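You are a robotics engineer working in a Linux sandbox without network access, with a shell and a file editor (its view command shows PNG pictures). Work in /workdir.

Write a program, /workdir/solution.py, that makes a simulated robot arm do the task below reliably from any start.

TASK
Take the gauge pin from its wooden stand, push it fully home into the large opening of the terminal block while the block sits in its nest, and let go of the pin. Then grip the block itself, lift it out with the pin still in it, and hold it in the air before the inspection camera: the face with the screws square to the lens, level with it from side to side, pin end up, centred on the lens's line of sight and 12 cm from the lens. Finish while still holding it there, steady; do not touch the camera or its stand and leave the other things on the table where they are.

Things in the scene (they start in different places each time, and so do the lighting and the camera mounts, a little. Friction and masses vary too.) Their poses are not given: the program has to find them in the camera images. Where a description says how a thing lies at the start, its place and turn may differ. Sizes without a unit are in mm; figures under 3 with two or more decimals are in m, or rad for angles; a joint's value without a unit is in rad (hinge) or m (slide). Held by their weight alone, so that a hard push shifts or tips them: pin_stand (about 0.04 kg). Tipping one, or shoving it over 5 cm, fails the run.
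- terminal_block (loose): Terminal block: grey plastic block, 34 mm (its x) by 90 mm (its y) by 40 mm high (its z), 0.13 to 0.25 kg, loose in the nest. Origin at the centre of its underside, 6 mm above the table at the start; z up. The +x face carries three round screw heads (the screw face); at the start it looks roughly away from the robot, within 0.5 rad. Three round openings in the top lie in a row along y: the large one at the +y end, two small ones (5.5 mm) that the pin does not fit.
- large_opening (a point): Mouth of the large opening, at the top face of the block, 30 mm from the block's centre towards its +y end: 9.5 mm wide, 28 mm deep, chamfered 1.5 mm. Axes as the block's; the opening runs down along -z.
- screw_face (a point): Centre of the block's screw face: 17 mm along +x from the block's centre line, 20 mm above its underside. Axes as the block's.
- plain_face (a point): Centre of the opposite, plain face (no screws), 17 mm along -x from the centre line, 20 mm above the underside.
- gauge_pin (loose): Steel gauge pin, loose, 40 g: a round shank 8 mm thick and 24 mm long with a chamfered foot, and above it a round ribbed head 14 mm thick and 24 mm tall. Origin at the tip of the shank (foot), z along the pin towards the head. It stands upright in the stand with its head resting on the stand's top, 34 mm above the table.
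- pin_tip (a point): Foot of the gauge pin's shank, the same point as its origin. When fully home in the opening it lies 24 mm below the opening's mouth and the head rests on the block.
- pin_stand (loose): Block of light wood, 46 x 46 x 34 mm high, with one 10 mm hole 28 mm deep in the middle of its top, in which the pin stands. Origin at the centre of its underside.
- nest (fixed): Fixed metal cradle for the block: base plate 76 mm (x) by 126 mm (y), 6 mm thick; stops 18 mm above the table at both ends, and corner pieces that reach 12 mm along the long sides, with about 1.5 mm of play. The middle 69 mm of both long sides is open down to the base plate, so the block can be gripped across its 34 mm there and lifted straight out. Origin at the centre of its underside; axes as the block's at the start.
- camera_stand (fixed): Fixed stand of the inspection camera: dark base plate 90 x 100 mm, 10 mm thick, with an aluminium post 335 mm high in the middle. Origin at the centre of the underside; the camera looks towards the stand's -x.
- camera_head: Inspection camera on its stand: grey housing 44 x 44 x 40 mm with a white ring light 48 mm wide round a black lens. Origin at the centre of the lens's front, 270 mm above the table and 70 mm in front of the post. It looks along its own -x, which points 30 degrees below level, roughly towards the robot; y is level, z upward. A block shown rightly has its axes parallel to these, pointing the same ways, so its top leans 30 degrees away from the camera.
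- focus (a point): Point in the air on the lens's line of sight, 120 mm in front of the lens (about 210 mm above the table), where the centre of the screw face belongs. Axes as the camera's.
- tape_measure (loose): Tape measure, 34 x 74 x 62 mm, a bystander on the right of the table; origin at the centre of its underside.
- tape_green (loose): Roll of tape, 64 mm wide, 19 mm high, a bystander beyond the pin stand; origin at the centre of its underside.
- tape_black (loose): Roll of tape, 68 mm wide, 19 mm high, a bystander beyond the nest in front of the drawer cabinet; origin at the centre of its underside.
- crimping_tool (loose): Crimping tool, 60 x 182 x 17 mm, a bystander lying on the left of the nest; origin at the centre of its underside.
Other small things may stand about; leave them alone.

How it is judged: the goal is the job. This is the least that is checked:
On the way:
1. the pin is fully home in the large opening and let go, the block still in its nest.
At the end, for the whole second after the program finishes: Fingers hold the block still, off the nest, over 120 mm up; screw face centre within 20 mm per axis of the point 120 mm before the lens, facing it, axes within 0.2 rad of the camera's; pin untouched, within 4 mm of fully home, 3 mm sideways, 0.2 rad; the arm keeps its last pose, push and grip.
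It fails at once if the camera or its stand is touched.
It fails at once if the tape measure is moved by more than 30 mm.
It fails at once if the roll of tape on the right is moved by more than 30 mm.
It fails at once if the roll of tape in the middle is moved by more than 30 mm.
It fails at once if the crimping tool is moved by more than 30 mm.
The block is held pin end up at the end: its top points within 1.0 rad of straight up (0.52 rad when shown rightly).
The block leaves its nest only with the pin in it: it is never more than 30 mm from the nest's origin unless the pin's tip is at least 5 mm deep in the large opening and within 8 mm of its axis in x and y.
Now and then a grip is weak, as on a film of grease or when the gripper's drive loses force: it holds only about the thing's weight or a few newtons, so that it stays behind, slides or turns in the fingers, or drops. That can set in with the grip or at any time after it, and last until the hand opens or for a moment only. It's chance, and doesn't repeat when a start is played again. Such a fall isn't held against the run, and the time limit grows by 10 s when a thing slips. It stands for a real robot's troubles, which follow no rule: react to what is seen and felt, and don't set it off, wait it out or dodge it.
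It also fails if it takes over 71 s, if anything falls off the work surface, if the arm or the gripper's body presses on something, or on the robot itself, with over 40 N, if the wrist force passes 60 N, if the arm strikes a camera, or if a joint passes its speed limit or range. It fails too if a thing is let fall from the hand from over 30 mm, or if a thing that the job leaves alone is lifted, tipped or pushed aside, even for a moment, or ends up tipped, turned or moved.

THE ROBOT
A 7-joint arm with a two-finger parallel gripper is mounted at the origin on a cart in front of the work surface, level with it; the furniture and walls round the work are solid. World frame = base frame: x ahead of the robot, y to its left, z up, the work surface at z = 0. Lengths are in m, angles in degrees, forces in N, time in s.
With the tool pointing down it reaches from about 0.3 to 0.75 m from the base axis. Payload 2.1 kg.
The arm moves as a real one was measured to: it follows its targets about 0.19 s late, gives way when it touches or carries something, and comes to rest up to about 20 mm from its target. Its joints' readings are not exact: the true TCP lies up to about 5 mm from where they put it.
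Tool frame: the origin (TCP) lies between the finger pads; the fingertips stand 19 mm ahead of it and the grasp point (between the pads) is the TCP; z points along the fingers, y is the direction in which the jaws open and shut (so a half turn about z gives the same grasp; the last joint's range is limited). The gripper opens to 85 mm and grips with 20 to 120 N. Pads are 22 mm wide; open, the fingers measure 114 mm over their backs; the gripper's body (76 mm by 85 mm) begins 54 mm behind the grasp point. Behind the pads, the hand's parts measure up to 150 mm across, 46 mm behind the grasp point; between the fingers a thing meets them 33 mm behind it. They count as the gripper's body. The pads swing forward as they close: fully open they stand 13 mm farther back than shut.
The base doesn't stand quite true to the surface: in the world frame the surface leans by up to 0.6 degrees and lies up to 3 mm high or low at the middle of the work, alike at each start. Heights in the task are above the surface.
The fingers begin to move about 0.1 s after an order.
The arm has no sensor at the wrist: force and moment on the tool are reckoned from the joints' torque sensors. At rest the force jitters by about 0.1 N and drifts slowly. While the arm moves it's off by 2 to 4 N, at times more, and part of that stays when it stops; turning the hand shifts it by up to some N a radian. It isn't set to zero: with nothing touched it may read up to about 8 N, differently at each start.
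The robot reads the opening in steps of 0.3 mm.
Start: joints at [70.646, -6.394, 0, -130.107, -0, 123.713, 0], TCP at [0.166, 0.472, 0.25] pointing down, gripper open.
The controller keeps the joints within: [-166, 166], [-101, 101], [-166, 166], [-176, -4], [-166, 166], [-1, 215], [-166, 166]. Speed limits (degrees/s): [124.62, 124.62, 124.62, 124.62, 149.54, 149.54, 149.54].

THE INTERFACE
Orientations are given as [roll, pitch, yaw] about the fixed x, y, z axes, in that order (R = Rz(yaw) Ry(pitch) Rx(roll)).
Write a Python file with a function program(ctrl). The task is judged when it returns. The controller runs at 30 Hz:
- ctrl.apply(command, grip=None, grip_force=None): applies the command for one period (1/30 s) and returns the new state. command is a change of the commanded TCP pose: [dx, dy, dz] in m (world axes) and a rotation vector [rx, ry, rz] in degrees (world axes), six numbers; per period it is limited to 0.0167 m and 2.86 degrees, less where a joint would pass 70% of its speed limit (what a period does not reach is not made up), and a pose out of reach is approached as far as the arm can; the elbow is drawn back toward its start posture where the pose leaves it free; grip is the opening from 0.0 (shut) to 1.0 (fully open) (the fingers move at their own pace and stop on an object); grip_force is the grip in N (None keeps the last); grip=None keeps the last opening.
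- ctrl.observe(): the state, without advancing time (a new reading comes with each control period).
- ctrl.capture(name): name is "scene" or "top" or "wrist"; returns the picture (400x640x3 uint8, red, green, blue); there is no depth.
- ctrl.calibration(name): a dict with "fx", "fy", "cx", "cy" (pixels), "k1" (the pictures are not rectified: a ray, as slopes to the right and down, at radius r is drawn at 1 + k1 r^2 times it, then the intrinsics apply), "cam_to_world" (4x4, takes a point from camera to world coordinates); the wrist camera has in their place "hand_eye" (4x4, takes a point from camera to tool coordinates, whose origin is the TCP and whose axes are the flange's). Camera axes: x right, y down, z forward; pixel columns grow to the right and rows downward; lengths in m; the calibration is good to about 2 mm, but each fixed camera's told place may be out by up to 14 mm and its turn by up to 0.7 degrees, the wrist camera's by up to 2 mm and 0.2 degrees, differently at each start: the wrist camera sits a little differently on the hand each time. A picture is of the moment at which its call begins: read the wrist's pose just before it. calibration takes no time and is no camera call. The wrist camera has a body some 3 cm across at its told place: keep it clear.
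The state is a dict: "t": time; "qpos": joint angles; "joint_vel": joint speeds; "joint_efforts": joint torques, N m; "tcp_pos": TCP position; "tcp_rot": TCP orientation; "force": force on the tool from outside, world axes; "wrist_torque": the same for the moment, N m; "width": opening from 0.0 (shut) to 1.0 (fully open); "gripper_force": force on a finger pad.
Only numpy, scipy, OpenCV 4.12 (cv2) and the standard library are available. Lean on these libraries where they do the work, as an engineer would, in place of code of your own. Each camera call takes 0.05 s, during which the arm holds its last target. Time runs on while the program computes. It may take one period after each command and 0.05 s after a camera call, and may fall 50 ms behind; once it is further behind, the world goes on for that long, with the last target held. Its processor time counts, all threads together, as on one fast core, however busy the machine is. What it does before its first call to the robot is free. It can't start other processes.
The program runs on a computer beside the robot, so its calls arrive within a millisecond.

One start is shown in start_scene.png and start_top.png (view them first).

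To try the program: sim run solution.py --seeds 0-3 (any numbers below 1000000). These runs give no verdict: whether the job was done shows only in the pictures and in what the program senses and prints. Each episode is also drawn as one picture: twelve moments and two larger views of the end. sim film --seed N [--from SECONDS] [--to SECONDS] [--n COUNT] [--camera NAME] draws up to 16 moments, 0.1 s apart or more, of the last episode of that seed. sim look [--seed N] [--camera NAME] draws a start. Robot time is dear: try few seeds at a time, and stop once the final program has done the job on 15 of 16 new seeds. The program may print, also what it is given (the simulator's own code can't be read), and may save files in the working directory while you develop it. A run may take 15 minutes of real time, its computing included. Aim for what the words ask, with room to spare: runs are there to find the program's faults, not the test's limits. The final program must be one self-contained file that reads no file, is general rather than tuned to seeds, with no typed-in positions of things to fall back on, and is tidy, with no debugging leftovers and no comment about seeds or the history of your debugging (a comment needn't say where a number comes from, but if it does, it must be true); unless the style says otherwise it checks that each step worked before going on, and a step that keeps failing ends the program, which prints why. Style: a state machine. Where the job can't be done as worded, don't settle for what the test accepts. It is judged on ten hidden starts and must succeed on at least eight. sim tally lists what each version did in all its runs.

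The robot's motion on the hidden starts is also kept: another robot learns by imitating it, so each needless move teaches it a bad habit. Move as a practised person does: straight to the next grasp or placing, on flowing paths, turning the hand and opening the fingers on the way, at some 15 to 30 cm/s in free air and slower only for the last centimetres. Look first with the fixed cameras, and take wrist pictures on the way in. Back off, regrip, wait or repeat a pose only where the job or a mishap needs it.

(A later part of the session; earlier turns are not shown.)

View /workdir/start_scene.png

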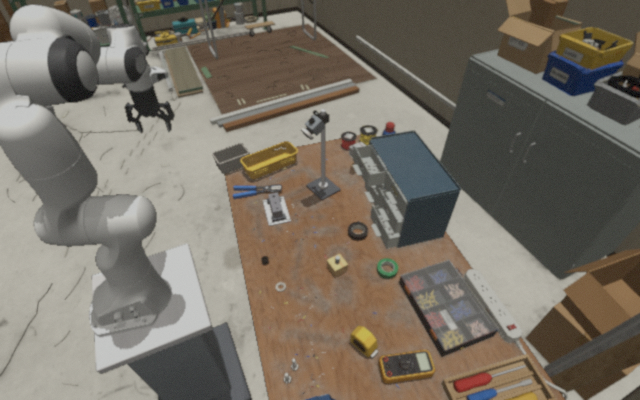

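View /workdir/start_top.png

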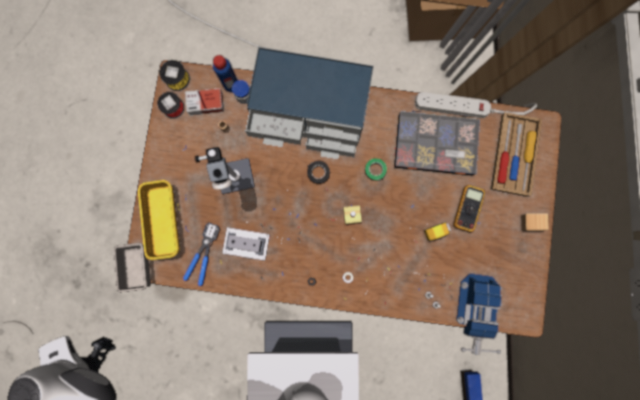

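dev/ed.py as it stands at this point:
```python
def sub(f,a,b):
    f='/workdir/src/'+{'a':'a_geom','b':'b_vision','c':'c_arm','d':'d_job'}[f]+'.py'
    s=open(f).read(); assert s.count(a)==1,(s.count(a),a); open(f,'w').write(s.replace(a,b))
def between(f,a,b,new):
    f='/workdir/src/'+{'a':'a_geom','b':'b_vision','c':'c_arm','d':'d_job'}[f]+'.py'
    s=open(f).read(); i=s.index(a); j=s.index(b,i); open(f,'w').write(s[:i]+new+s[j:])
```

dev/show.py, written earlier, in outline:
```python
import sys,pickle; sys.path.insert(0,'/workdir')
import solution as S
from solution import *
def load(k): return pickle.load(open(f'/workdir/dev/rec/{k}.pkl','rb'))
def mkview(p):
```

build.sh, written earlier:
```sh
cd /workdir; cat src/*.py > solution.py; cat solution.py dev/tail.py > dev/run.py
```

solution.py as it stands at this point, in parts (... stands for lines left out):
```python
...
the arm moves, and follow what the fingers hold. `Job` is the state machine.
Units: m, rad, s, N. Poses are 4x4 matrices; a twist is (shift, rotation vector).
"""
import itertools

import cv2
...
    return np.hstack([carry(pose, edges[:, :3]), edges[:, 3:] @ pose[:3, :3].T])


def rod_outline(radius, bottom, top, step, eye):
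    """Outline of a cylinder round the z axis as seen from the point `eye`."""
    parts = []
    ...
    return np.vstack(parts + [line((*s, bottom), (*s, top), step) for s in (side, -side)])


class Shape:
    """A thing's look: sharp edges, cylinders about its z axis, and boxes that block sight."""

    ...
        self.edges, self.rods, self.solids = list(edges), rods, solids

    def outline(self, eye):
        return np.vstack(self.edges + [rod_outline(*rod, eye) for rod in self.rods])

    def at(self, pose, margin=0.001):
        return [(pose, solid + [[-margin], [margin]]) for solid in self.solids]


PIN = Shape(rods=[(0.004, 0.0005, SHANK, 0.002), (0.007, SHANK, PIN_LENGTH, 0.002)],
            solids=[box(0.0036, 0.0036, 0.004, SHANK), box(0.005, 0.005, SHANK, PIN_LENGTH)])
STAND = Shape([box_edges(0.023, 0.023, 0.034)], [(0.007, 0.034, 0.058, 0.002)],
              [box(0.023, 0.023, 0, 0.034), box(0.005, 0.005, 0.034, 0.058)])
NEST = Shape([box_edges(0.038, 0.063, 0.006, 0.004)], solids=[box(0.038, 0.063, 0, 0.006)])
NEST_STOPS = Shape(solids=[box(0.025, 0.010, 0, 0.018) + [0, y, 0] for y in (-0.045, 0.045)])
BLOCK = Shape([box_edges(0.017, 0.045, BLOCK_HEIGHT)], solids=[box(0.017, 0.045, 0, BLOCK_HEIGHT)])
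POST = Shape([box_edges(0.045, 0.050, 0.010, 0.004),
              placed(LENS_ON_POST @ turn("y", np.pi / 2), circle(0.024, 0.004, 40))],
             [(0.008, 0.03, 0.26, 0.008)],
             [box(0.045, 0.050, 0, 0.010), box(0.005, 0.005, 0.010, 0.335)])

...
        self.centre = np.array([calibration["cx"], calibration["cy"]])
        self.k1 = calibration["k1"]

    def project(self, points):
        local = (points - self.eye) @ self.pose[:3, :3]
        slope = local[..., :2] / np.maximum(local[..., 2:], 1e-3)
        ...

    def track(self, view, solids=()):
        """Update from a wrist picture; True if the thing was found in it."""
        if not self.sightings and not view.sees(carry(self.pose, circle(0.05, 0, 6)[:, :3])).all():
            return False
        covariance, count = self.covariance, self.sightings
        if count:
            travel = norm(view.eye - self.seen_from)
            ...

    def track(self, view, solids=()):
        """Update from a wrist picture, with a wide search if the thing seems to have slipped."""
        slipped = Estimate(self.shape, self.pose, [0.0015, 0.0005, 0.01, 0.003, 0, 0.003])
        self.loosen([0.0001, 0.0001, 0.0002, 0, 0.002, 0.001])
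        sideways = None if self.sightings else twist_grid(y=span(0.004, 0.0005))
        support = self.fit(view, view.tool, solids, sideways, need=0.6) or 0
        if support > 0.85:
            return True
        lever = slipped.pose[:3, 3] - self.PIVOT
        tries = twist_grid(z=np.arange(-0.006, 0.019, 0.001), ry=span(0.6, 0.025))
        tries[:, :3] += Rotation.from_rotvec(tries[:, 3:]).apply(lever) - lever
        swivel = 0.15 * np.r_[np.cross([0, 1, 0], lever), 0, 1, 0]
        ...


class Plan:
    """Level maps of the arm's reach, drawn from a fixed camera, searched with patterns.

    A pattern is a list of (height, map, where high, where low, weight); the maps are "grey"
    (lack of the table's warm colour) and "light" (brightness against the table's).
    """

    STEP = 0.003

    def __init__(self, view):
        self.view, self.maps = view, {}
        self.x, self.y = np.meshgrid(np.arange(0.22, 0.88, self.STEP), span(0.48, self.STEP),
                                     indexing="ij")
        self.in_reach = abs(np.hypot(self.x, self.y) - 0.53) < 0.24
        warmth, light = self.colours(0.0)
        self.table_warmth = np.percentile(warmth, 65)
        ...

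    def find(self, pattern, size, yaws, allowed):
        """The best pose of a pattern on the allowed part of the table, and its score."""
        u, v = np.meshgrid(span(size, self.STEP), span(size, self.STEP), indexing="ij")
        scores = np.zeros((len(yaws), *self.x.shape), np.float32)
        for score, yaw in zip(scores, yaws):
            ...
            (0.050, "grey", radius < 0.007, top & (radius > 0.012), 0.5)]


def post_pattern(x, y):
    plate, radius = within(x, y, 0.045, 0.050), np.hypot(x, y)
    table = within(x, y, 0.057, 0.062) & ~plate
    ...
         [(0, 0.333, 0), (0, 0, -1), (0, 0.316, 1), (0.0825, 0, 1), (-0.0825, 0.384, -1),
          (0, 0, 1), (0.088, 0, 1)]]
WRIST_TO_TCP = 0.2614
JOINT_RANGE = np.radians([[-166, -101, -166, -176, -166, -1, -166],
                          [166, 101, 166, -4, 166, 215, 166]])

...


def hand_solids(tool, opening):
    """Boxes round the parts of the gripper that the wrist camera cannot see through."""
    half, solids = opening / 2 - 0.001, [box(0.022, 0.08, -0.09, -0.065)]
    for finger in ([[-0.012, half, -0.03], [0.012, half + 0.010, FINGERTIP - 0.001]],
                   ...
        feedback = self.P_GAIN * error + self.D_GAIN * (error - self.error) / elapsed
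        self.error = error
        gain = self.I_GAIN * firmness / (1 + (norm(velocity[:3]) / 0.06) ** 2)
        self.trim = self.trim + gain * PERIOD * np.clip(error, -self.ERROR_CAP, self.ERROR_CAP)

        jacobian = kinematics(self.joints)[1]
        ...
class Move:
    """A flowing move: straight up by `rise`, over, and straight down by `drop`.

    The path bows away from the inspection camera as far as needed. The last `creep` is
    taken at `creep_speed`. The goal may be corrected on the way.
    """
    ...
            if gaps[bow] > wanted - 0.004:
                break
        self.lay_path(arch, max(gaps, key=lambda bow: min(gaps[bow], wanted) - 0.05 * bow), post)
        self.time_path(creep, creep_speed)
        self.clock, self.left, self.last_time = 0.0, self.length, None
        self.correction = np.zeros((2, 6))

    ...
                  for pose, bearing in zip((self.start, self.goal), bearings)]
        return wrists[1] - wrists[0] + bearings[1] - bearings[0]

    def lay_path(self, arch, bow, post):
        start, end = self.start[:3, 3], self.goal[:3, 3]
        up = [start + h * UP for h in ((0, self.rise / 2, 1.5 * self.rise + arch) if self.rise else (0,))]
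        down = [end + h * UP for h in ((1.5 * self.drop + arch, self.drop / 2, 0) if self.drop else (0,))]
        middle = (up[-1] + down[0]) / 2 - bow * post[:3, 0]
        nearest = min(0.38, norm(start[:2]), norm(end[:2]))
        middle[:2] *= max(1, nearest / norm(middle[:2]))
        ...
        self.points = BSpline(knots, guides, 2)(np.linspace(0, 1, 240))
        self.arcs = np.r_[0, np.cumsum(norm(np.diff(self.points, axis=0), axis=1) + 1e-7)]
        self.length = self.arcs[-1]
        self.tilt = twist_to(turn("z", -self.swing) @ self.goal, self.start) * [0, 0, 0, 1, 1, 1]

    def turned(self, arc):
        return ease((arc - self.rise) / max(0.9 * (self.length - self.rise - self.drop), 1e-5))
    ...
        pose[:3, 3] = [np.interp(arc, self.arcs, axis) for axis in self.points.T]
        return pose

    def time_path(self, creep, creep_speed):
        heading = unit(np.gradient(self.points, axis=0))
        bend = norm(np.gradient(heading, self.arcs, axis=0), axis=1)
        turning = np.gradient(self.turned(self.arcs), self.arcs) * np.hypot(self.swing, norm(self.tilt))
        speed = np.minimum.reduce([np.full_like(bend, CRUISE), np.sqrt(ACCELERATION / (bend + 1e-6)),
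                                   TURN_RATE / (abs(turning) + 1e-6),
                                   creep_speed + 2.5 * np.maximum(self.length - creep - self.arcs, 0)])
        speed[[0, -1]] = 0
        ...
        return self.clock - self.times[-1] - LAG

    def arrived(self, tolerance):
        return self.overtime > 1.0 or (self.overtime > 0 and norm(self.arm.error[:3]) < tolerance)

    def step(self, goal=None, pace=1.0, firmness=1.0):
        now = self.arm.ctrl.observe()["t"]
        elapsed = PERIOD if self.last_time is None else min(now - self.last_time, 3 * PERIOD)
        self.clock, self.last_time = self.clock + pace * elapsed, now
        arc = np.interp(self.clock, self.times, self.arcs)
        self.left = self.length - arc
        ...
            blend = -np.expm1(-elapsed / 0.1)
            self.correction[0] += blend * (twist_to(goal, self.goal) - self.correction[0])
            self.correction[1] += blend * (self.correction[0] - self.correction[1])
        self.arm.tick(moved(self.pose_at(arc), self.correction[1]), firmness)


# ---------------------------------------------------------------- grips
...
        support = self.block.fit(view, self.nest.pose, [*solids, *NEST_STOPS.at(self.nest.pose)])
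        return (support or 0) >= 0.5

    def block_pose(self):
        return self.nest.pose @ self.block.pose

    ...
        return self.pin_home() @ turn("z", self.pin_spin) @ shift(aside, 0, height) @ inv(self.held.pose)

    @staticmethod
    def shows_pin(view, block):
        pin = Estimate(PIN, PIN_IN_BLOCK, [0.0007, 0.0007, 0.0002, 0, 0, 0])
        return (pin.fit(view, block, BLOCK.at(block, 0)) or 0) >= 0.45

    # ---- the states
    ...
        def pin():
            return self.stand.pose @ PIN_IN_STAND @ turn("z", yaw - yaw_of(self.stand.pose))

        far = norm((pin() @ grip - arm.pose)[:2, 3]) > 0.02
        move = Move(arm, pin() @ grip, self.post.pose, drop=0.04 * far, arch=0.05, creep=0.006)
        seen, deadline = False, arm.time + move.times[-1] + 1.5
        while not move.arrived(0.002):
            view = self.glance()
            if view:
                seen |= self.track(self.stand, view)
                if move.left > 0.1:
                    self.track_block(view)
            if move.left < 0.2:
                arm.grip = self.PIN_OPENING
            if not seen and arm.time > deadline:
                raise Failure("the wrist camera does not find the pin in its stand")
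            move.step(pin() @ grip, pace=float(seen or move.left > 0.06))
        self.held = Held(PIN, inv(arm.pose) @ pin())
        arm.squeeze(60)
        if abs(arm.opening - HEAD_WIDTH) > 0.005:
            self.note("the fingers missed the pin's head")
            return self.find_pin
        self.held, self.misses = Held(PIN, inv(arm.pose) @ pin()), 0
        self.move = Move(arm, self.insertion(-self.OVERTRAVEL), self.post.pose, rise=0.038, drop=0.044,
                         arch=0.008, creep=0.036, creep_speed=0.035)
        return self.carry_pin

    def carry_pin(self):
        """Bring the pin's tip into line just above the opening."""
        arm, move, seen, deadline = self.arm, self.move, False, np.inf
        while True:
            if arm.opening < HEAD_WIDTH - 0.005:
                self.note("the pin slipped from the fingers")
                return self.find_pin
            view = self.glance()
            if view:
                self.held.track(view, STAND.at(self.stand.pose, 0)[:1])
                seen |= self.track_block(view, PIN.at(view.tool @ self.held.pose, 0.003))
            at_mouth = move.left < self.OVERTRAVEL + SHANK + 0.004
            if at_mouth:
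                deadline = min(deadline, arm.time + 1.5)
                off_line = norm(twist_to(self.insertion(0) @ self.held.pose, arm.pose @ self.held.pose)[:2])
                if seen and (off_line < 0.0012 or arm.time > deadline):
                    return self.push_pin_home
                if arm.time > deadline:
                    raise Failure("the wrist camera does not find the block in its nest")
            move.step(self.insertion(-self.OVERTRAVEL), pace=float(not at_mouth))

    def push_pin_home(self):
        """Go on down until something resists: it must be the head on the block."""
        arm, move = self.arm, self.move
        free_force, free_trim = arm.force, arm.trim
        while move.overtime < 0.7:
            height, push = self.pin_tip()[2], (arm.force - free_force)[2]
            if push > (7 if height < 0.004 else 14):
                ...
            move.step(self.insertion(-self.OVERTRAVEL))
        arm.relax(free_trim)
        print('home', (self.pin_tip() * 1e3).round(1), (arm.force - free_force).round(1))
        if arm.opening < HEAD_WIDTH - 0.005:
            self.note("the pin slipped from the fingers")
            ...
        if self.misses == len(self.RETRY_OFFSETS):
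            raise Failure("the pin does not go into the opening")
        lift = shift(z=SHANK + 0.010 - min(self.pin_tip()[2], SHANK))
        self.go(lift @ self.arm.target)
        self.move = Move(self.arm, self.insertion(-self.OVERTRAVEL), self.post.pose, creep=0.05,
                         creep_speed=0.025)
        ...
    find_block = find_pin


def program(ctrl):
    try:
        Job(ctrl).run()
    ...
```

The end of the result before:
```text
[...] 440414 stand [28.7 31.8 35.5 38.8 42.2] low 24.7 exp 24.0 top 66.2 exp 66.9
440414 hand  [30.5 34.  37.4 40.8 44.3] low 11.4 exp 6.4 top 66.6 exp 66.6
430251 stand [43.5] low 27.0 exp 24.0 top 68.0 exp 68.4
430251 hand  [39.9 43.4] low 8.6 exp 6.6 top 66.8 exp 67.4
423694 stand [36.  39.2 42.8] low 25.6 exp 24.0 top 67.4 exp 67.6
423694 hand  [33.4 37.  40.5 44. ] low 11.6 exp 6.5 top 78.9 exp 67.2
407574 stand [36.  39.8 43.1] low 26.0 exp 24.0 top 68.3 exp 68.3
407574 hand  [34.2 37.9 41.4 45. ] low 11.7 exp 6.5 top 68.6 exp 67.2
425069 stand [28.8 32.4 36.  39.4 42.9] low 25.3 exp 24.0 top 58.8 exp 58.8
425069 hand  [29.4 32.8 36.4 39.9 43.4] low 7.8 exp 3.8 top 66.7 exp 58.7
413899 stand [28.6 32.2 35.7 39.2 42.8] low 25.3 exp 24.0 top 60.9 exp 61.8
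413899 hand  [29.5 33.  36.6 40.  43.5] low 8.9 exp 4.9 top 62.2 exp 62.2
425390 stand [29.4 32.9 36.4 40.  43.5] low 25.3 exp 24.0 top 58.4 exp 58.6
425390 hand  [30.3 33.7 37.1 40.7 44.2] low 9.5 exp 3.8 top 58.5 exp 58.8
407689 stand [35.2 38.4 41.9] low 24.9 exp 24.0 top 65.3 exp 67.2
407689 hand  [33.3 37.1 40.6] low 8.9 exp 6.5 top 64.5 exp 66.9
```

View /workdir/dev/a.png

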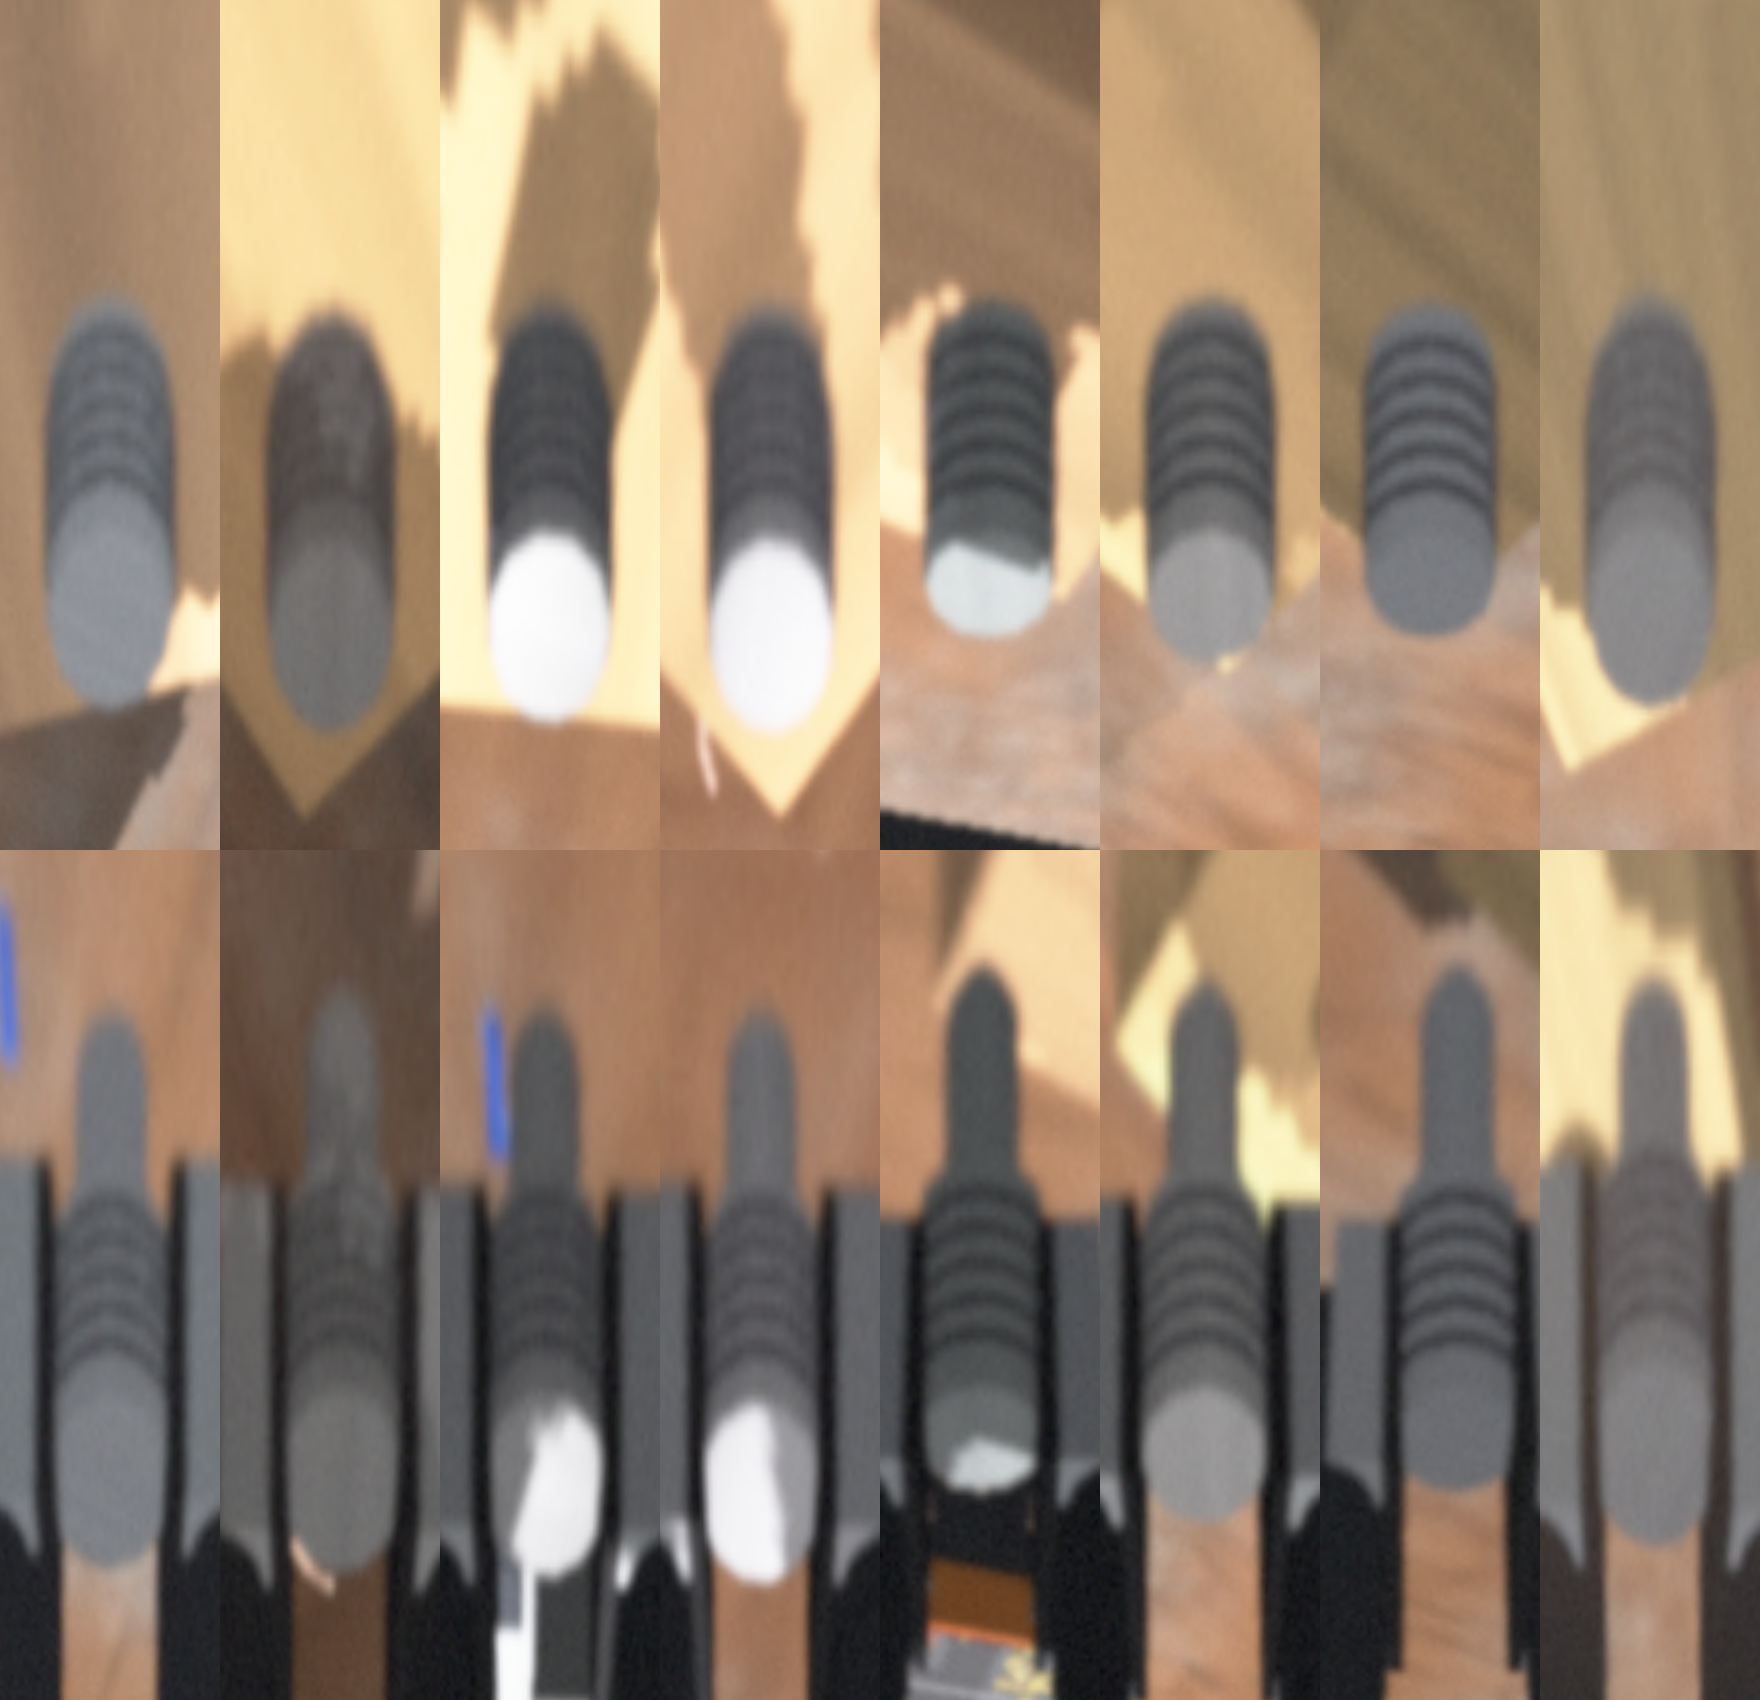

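```bash
cd /workdir/dev; python3 - <<'E'
from ed import *
between('a','def rod_outline','class Shape','''def rod_outline(eye, radius, bottom, top, step=0.002, neck=0.0):
    """Outline of a cylinder round the z axis, less where a rod of radius `neck` joins it below."""
    side = unit(np.array([-eye[1], eye[0]]))
    parts = [line((*s, bottom), (*s, top), 1.5 * step) for s in (radius * side, -radius * side)]
    for z, cap_seen, gap in ((bottom, eye[2] < bottom, neck), (top, eye[2] > top, 0)):
        rim = circle(radius, z, 36)
        wall_seen = rim[:, :2] @ eye[:2] > radius ** 2
        parts.append(rim[(wall_seen != cap_seen) & (abs(rim[:, :2] @ side) >= gap)])
    return np.vstack(parts)


''')
sub('a',"step=0.002, neck=0.0","neck=0.0");sub('a',", 1.5 * step) for",", (top - bottom) / 9) for")
sub('a',"rod_outline(*rod, eye)","rod_outline(eye, *rod)")
between('a','PIN = Shape','NEST = Shape','''PIN = Shape(rods=[(0.0039, 0.003, SHANK - 0.002), (0.0068, 0.0248, 0.0473, 0.0045)],
            solids=[box(0.0025, 0.0025, 0.002, SHANK), box(0.0048, 0.0048, SHANK, PIN_LENGTH)])
PIN_HEAD = Shape(rods=[(0.0068, 0.0248, 0.0473)])
STAND = Shape([box_edges(0.023, 0.023, 0.034)], [(0.0068, 0.0348, 0.0573)],
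              [box(0.023, 0.023, 0, 0.034), box(0.0048, 0.0048, 0.034, 0.058)])
''')
sub('a',"[(0.008, 0.03, 0.26, 0.008)]","[(0.008, 0.03, 0.26)]")
between('a','def rod_outline','class Shape','''def rod_outline(eye, radius, bottom, top, below=0.0, above=0.0):
    """Outline of a cylinder round the z axis; rods of radius `below` and `above` join its ends."""
    side = unit(np.array([-eye[1], eye[0]]))
    step = max(0.003, (top - bottom) / 30)
    parts = [line((*s, bottom), (*s, top), step) for s in (radius * side, -radius * side)]
    for z, cap_seen, joined in ((bottom, eye[2] < bottom, below), (top, eye[2] > top, above)):
        rim = circle(radius, z, 36)
        wall_seen = rim[:, :2] @ eye[:2] > radius ** 2
        parts.append(rim[(wall_seen != cap_seen) & (abs(rim[:, :2] @ side) >= joined)])
    return np.vstack(parts)


''')
sub('a',"(0.0039, 0.003, SHANK - 0.002)","(0.0039, 0.003, SHANK - 0.003, 0, 0.007)")
sub('a',"[(0.008, 0.03, 0.26)]","[(0.008, 0.03, 0.26, 0.016, 0.016)]")

sub('b','''        if not self.sightings and not view.sees(carry(self.pose, circle(0.05, 0, 6)[:, :3])).all():
            return False
''','''        if len(view.edges_of(self.shape, self.pose, solids)) < (50 if self.sightings else 60):
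            return False
''')
sub('b','''        slipped = Estimate(self.shape, self.pose, [0.0015''','''        view = view.between_fingers()
        slipped = Estimate(self.shape, self.pose, [0.001''')
sub('b','''    def project(self, points):''','''    def between_fingers(self):
        """The same picture, for a thing that only the palm can hide."""
        view = copy.copy(self)
        view.in_the_way = self.in_the_way[:1]
        return view

    def project(self, points):''')
sub('a',"import itertools","import copy\nimport itertools")
between('b',"        slipped = Estimate(self.shape, self.pose, [0.001","        lever =",'''        self.loosen([0.0001, 0.0001, 0.0002, 0, 0.002, 0.001])
        sideways = None if self.sightings else twist_grid(y=span(0.004, 0.0005))
        support = self.fit(view, view.tool, solids, sideways, need=0.6) or 0
        if support > 0.8:
            return True
        slipped = Estimate(self.shape, self.pose, [0.001, 0.002, 0.01, 0.003, 0, 0.01])
''')

sub('c','"""Boxes round the parts of the gripper that the wrist camera cannot see through."""','"""Boxes round the palm and then the fingers, which the wrist camera cannot see through."""')
sub('c',"JOINT_RANGE =","JOINT_SPEED = 0.45 * np.radians([124.62] * 4 + [149.54] * 3)\nJOINT_RANGE =")
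sub('c',"self.trim = self.trim + gain * PERIOD * np.clip(error, -self.ERROR_CAP, self.ERROR_CAP)","capped = np.clip(error, -self.ERROR_CAP, self.ERROR_CAP)\n        self.trim = self.trim + gain * PERIOD * (0.8 * capped + 0.2 * error)")
between('c','''    The path bows away''','        self.time_path(creep','''    Given the pose of the camera's `post`, the path bows away from it as far as needed. The
    last `creep` is taken at `creep_speed`. The goal may be corrected on the way.
    """

    def __init__(self, arm, goal, post=None, rise=0.0, drop=0.0, arch=0.02, creep=0.0, creep_speed=0.04):
        self.arm, self.start, self.goal = arm, arm.target, goal
        self.rise, self.drop, self.arch = rise, drop, arch
        self.swing = self.swing_in_range()
        self.tilt = twist_to(turn("z", -self.swing) @ goal, self.start) * [0, 0, 0, 1, 1, 1]
        self.lay_path(np.zeros(3) if post is None else self.bow_round(post))
''')
sub('c',"self.clock, self.left, self.last_time = 0.0, self.length, None","self.clock, self.pace, self.left, self.last_time = 0.0, 1.0, self.length, None")
sub('c',"    def lay_path(self, arch, bow, post):\n        start, end = self.start[:3, 3], self.goal[:3, 3]",'''    def bow_round(self, post):
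        wanted = min(0.06, clearance(self.start, post), clearance(self.goal, post)) - 0.004
        merits = {}
        for bow in np.arange(0, 0.25, 0.03):
            self.lay_path(-bow * post[:3, 0])
            gap = min(clearance(self.pose_at(arc), post) for arc in np.linspace(0, self.length, 24))
            merits[bow] = min(gap, wanted) - 0.05 * bow
            if gap > wanted:
                break
        return -max(merits, key=merits.get) * post[:3, 0]

    def lay_path(self, bow):
        start, end, arch = self.start[:3, 3], self.goal[:3, 3], self.arch''')
sub('c',"/ 2 - bow * post[:3, 0]","/ 2 + bow")
sub('c','''        self.tilt = twist_to(turn("z", -self.swing) @ self.goal, self.start) * [0, 0, 0, 1, 1, 1]\n''','')
sub('c',"    def time_path(self",'''    def joint_bound_speed(self):
        """Along the path, the speed at which the busiest joint reaches its allowance."""
        arcs, joints = np.linspace(0, self.length, 30), [self.arm.joints]
        for arc in arcs:
            pose, jacobian = kinematics(joints[-1])
            joints.append(joints[-1] + np.linalg.pinv(jacobian) @ twist_to(self.pose_at(arc), pose))
        need = abs(np.gradient(joints[1:], arcs, axis=0) / JOINT_SPEED).max(1)
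        return 1 / (np.interp(self.arcs, arcs, need) + 1e-6)

    def time_path(self''')
sub('c',"TURN_RATE / (abs(turning) + 1e-6),","TURN_RATE / (abs(turning) + 1e-6), self.joint_bound_speed(),")
sub('c',"        self.clock, self.last_time = self.clock + pace * elapsed, now","        self.pace += np.clip(pace - self.pace, -4 * elapsed, 4 * elapsed)\n        self.clock, self.last_time = self.clock + self.pace * elapsed, now")
sub('c',"self.overtime > 1.0 or","self.overtime > 1.5 or")
sub('c',"pace=1.0, firmness=1.0):","pace=1.0):")
sub('c',"self.correction[1]), firmness)\n",'''self.correction[1]))

    def finish(self):
        while self.overtime < 0:
            self.step()

    def halt(self):
        while self.pace > 0:
            self.step(pace=0.0)
''')

between('b','    STEP = 0.003\n','        self.in_reach','''    def __init__(self, view, centre=(0.55, 0.0), half=(0.33, 0.48), step=0.003):
        self.view, self.step, self.maps = view, step, {}
        self.x, self.y = np.meshgrid(centre[0] + span(half[0], step), centre[1] + span(half[1], step),
                                     indexing="ij")
''')
sub('b',"span(size, self.STEP), span(size, self.STEP)","span(size, self.step), span(size, self.step)")
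sub('b',"Level maps of the arm's reach, drawn from a fixed camera, searched with patterns.","Level maps of the table, drawn from one picture and searched with patterns.")
sub('b','''def post_pattern''','''def lying_pin_pattern(x, y):
    def pin(margin):
        return (within(x - 0.036, y, 0.012 + margin, 0.007 + margin)
                | within(x - 0.012, y, 0.012 + margin, 0.004 + margin))
    return [(0.007, "grey", pin(0), pin(0.008) & ~pin(0.001), 1.0)]


def block_pattern(x, y):
    top = within(x, y, 0.017, 0.045)
    return [(0.030, "grey", top, within(x, y, 0.035, 0.063) & ~within(x, y, 0.022, 0.050), 1.0)]


def post_pattern''')

sub('d',"return (pin.fit(view, block, BLOCK.at(block, 0)) or 0) >= 0.45","return (pin.fit(view, home) or 0) >= 0.45")
sub('d','''    def shows_pin(view, block):
        pin = Estimate(PIN, PIN_IN_BLOCK, [0.0007, 0.0007, 0.0002, 0, 0, 0])''','''    def shows_pin(view, home):
        """Whether the picture shows the head of a pin that stands at `home`."""
        pin = Estimate(PIN_HEAD, np.eye(4), [0.001, 0.001, 0.0002, 0, 0, 0])''')
between('d',"        far = norm((pin() @ grip","    def push_pin_home",'''        far = norm((pin() @ grip - arm.pose)[:2, 3]) > 0.02
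        move = Move(arm, pin() @ grip, self.post.pose, drop=0.04 * far, arch=0.05, creep=0.006)
        seen, deadline = False, arm.time + move.times[-1] + 2.0
        while not move.arrived(0.002):
            view = self.glance()
            if view:
                seen |= self.track(self.stand, view)
                if move.left > 0.1:
                    self.track_block(view)
            if move.left < 0.2:
                arm.grip = self.PIN_OPENING
            if not seen and arm.time > deadline:
                raise Failure("the wrist camera does not find the pin in its stand")
            move.step(pin() @ grip, pace=float(seen or move.left > 0.08))
        return self.grip_pin(pin())

    def grip_pin(self, pin):
        self.arm.squeeze(60)
        if not self.holds(HEAD_WIDTH):
            self.note("the fingers missed the pin's head")
            return self.find_pin
        self.held, self.misses = Held(PIN, inv(self.arm.pose) @ pin), 0
        self.move = Move(self.arm, self.insertion(-self.OVERTRAVEL), self.post.pose, rise=0.038,
                         drop=0.044, arch=0.008, creep=0.036, creep_speed=0.035)
        return self.carry_pin

    def carry_pin(self):
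        """Bring the pin's tip into line just above the opening."""
        arm, move, seen, deadline = self.arm, self.move, False, np.inf
        while True:
            if not self.holds(HEAD_WIDTH):
                self.note("the pin slipped from the fingers")
                move.halt()
                return self.find_pin
            to_mouth = move.left - self.OVERTRAVEL - SHANK
            view = self.glance() if to_mouth > 0.006 or not seen else None
            if view:
                self.held.track(view, STAND.at(self.stand.pose, 0)[:1])
                found = self.track_block(view, PIN.at(view.tool @ self.held.pose, 0.003))
                seen |= found and to_mouth < 0.08
            if to_mouth < 0.006:
                deadline = min(deadline, arm.time + 2.0)
                off_line = norm(twist_to(self.insertion(0) @ self.held.pose, arm.pose @ self.held.pose)[:2])
                if seen and (off_line < 0.0015 or arm.time > deadline):
                    return self.push_pin_home
                if arm.time > deadline:
                    raise Failure("the wrist camera does not find the block in its nest")
            move.step(self.insertion(-self.OVERTRAVEL), pace=float(to_mouth >= 0.006))

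''')
sub('d','''        if arm.opening < HEAD_WIDTH - 0.005:''','''        if not self.holds(HEAD_WIDTH):''')
sub('d','''    def block_pose(self):''','''    def holds(self, width):
        """Whether the fingers stand on a thing of this width; the pads give a little."""
        return -0.005 < self.arm.opening - width < 0.004

    def block_pose(self):''')
between('d',"        self.go(lift @","def program",'''        Move(self.arm, lift @ self.arm.target).finish()
        self.move = Move(self.arm, self.insertion(-self.OVERTRAVEL), creep=0.05, creep_speed=0.025)
        return self.carry_pin

    def release_pin(self):
        self.arm.open(self.BLOCK_OPENING, enough=0.028)
        return self.fetch_block

    def fetch_block(self):
        """Bring the open fingers past the pin to the block's middle and grip it."""
        arm, pin_seen = self.arm, False
        offset = twist_to(self.block_pose() @ self.block_grip, arm.target)
        move = Move(arm, self.block_pose() @ self.block_grip, rise=0.005 * (norm(offset[3:]) > 0.2),
                    drop=0.017 * (norm(offset[:2]) > 0.008), arch=0.003, creep=0.003)
        while not move.arrived(0.002):
            view = self.glance()
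            if view:
                self.track_block(view, PIN.at(self.pin_home(), 0.003))
                pin_seen |= self.shows_pin(view, self.pin_home())
            move.step(self.block_pose() @ self.block_grip)
        if not pin_seen:
            self.note("the pin is not seen in the block")
        arm.squeeze(90)
        if not self.holds(BLOCK_WIDTH):
            self.note("the fingers missed the block")
            return self.find_block
        self.held = Held(BLOCK, inv(arm.pose) @ self.block_pose())
        return self.show_block

    def show_block(self):
        """Lift the block out and bring it before the lens, watching both on the way."""
        arm = self.arm

        def goal():
            return self.post.pose @ BLOCK_SHOWN @ inv(self.held.pose)

        move = Move(arm, goal(), self.post.pose, rise=0.02)
        while not (move.arrived(0.002) and move.overtime > 0.3):
            if not self.holds(BLOCK_WIDTH):
                self.note("the block slipped from the fingers")
                move.halt()
                return self.find_block
            view = self.glance()
            if view:
                block = view.tool @ self.held.pose
                self.held.track(view, [*PIN.at(block @ PIN_IN_BLOCK, 0.003), *NEST_STOPS.at(self.nest.pose)])
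                self.track(self.post, view, BLOCK.at(block, 0.002))
                self.shows_pin(view, view.tool @ self.held.pose @ PIN_IN_BLOCK)
            move.step(goal())
        print('slip', np.round(self.held.slip(), 4), 'off', twist_to(goal(), arm.pose).round(4), self.post.sightings)
        arm.look("top"), arm.look("scene")

    def find_pin(self):
        for i in range(45):
            self.glance()
            self.arm.tick()
        self.arm.look("top"), self.arm.look("scene")

    find_block = find_pin


''')
E
cat > sum.py <<'E'
from show import *
for key in sys.argv[1:]:
    R=load(key);G={}
    for f in R['fits']:
        if f['pic']==0 or f['sup'] is None: continue
        n=f['name']+('-hand' if f['pose'][2,2]<0 and f['parent'][2,2]<0 else '')
        if 'hand' in n and f['c0'][2,2]>5e-5:
            if f['ok']: G[n].append('SLIP%d'%(f['sup']*100))
            continue
        G.setdefault(n,[]).append('%d%s'%(f['sup']*100,'' if f['ok'] else '!'))
    pf=[k['pf'] for k in R['ticks'] if k['pf']>0]
    print(key,'pad force pct',np.percentile(pf,[3,10,50]) if pf else '')
    for n in G: print('   ',n.ljust(10),' '.join(G[n]))
E
cat > go.sh <<'E'
cd /workdir; sh dev/build.sh; [ -n "$2" ] && cat dev/$2 >> dev/run.py; sim run dev/run.py --seeds $1 > dev/out.txt; grep -v -e "printed:" -e "drawn" -e " s  \(survey\|choose_grips\|carry_pin\|push_pin_home\|release_pin\)$" dev/out.txt | sed 's/peaks (forces.*limit)//; s/, [0-9.]* s of it while the program computed//' | tr -s ' ' | awk '/^seed/{printf "\n"} {printf "%s |",$0}'; echo
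E
sh go.sh 1,105,114,138,194,3,4,5; python3 sum.py $(grep key out.txt | awk '{print $2}')
```

```text

seed 1: stopped at 48.29 s: the program stopped with an error, or used up its computing time (48.29 s) | : {'wrist_N': 16.96, 'joint_speed': 0.51} | Traceback (most recent call last): | File "/workdir/dev/run.py", line 1046, in program | finally: _pk.dump(_REC,open(f'/workdir/dev/rec/{key}.pkl','wb')) | ~~~~~~~~^^^^^^^^^^^^^^^^^^^^^^^^^^^^^^^^^^^^^^^^^^^^^^^ | OSError: [Errno 27] File too large | key 430251 | grip yaw 1.57 lean -0.00 | pin spin 1.57 lean 0.00 | 0.0 s fetch_pin | home [ 1.5 -0.7 4.5] [-3.9 -1.8 14.3] | 30.1 s the pin stopped short of home | 30.1 s back_off | home [0.9 1.4 4.5] [-2.4 -2.2 14.1] | 34.7 s the pin stopped short of home | 34.7 s back_off | home [-0.1 -0.9 4.7] [-1.9 1.5 14.5] | 39.3 s the pin stopped short of home | 39.3 s back_off | home [-0.1 1.7 4.7] [-1.7 -7.9 14.3] | 44.0 s the pin stopped short of home | 44.0 s back_off | home [-2. -1.5 5.1] [-1.3 2.9 14.5] | 48.3 s the pin stopped short of home | 48.3 s back_off | Stopped: the pin does not go into the opening |
seed 105: ran (16.67 s) | : {'wrist_N': 14.76, 'joint_speed': 0.56} | key 425069 | grip yaw -1.57 lean 0.30 | pin spin -0.37 lean -0.30 | 0.0 s fetch_pin | home [0.5 0.1 2.4] [-2.8 -0.7 8. ] | 10.2 s fetch_block | 12.7 s show_block | slip [0.0016 0.0187] off [ 0.0002 0.0006 0.0016 -0.0008 -0.0062 0.0035] 8 |
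seed 114: ran (15.25 s) | : {'wrist_N': 12.77, 'joint_speed': 0.55} | key 413899 | grip yaw -1.57 lean 0.30 | pin spin -1.17 lean -0.15 | 0.0 s fetch_pin | home [1.5 0.5 3.3] [-2.6 1.4 8.8] | 9.1 s fetch_block | 11.1 s show_block | slip [0.0006 0.0087] off [-0.0005 0.0003 0.0015 0.0002 -0.0036 0.0004] 9 |
seed 138: ran (18.37 s) | : {'wrist_N': 16.69, 'joint_speed': 0.56} | key 425390 | grip yaw -1.57 lean 0.30 | pin spin -1.17 lean -0.30 | 0.0 s fetch_pin | home [ 2.2 -2.5 25.5] [-3.6 -0.9 14.7] | 9.1 s the pin stopped short of home | 9.1 s back_off | home [ 1.4 -1.5 2.6] [-3.8 0.3 7.2] | 11.9 s fetch_block | 14.0 s show_block | slip [0.0013 0.0213] off [-0.0001 -0.0003 0.001 -0.0026 -0.0038 0.0044] 10 |
seed 194: ran (16.0 s) | : {'wrist_N': 8.14, 'joint_speed': 0.55} | key 414758 | grip yaw -1.57 lean 0.15 | pin spin -1.97 lean 0.15 | 0.0 s fetch_pin | home [-0.2 -0.6 2. ] [-1.6 -1.4 8.7] | 10.2 s fetch_block | 11.9 s show_block | slip [0.0013 0.0005] off [-0. -0.0007 0.0013 -0.0002 -0.0079 0.0035] 9 |
seed 3: ran (14.37 s) | : {'wrist_N': 7.84, 'joint_speed': 0.47} | key 437985 | grip yaw 1.57 lean -0.00 | pin spin 1.57 lean 0.00 | 0.0 s fetch_pin | home [ 0.2 -0. 1.3] [-4.3 2. 16.2] | 8.8 s fetch_block | 10.3 s show_block | 10.8 s the block slipped from the fingers | 11.1 s find_pin |
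seed 4: ran (15.62 s) | : {'wrist_N': 6.15, 'joint_speed': 0.5} | key 434052 | grip yaw 1.57 lean -0.00 | pin spin 1.57 lean 0.00 | 0.0 s fetch_pin | home [ 0.7 -0.3 1.7] [-2.6 -1.9 10.2] | 9.7 s fetch_block | 11.2 s show_block | slip [0.0011 0.0016] off [-0.0008 0.0005 -0.0012 0.0005 -0.0004 -0.0031] 5 |
seed 5: ran (14.5 s) | : {'wrist_N': 8.0, 'joint_speed': 0.51} | key 411121 | grip yaw 1.57 lean -0.00 | pin spin 1.57 lean 0.00 | 0.0 s fetch_pin | home [ 0.3 -0. 1.8] [-0.6 0.5 9.2] | 9.1 s fetch_block | 10.6 s show_block | slip [0.0015 0.0032] off [ 0.0014 0.0005 0.0008 0.0005 -0.0024 0. ] 4 |8 run |
Traceback (most recent call last):
  File "/workdir/dev/sum.py", line 3, in <module>
    R=load(key);G={}
  File "/workdir/dev/show.py", line 5, in load
    def load(k): return pickle.load(open(f'/workdir/dev/rec/{k}.pkl','rb'))
                                    ~~~~^^^^^^^^^^^^^^^^^^^^^^^^^^^^^^^^^^
FileNotFoundError: [Errno 2] No such file or directory: "/workdir/dev/rec/_pk.dump(_REC,open(f'/workdir/dev/rec/{key}.pkl','wb')).pkl"
```

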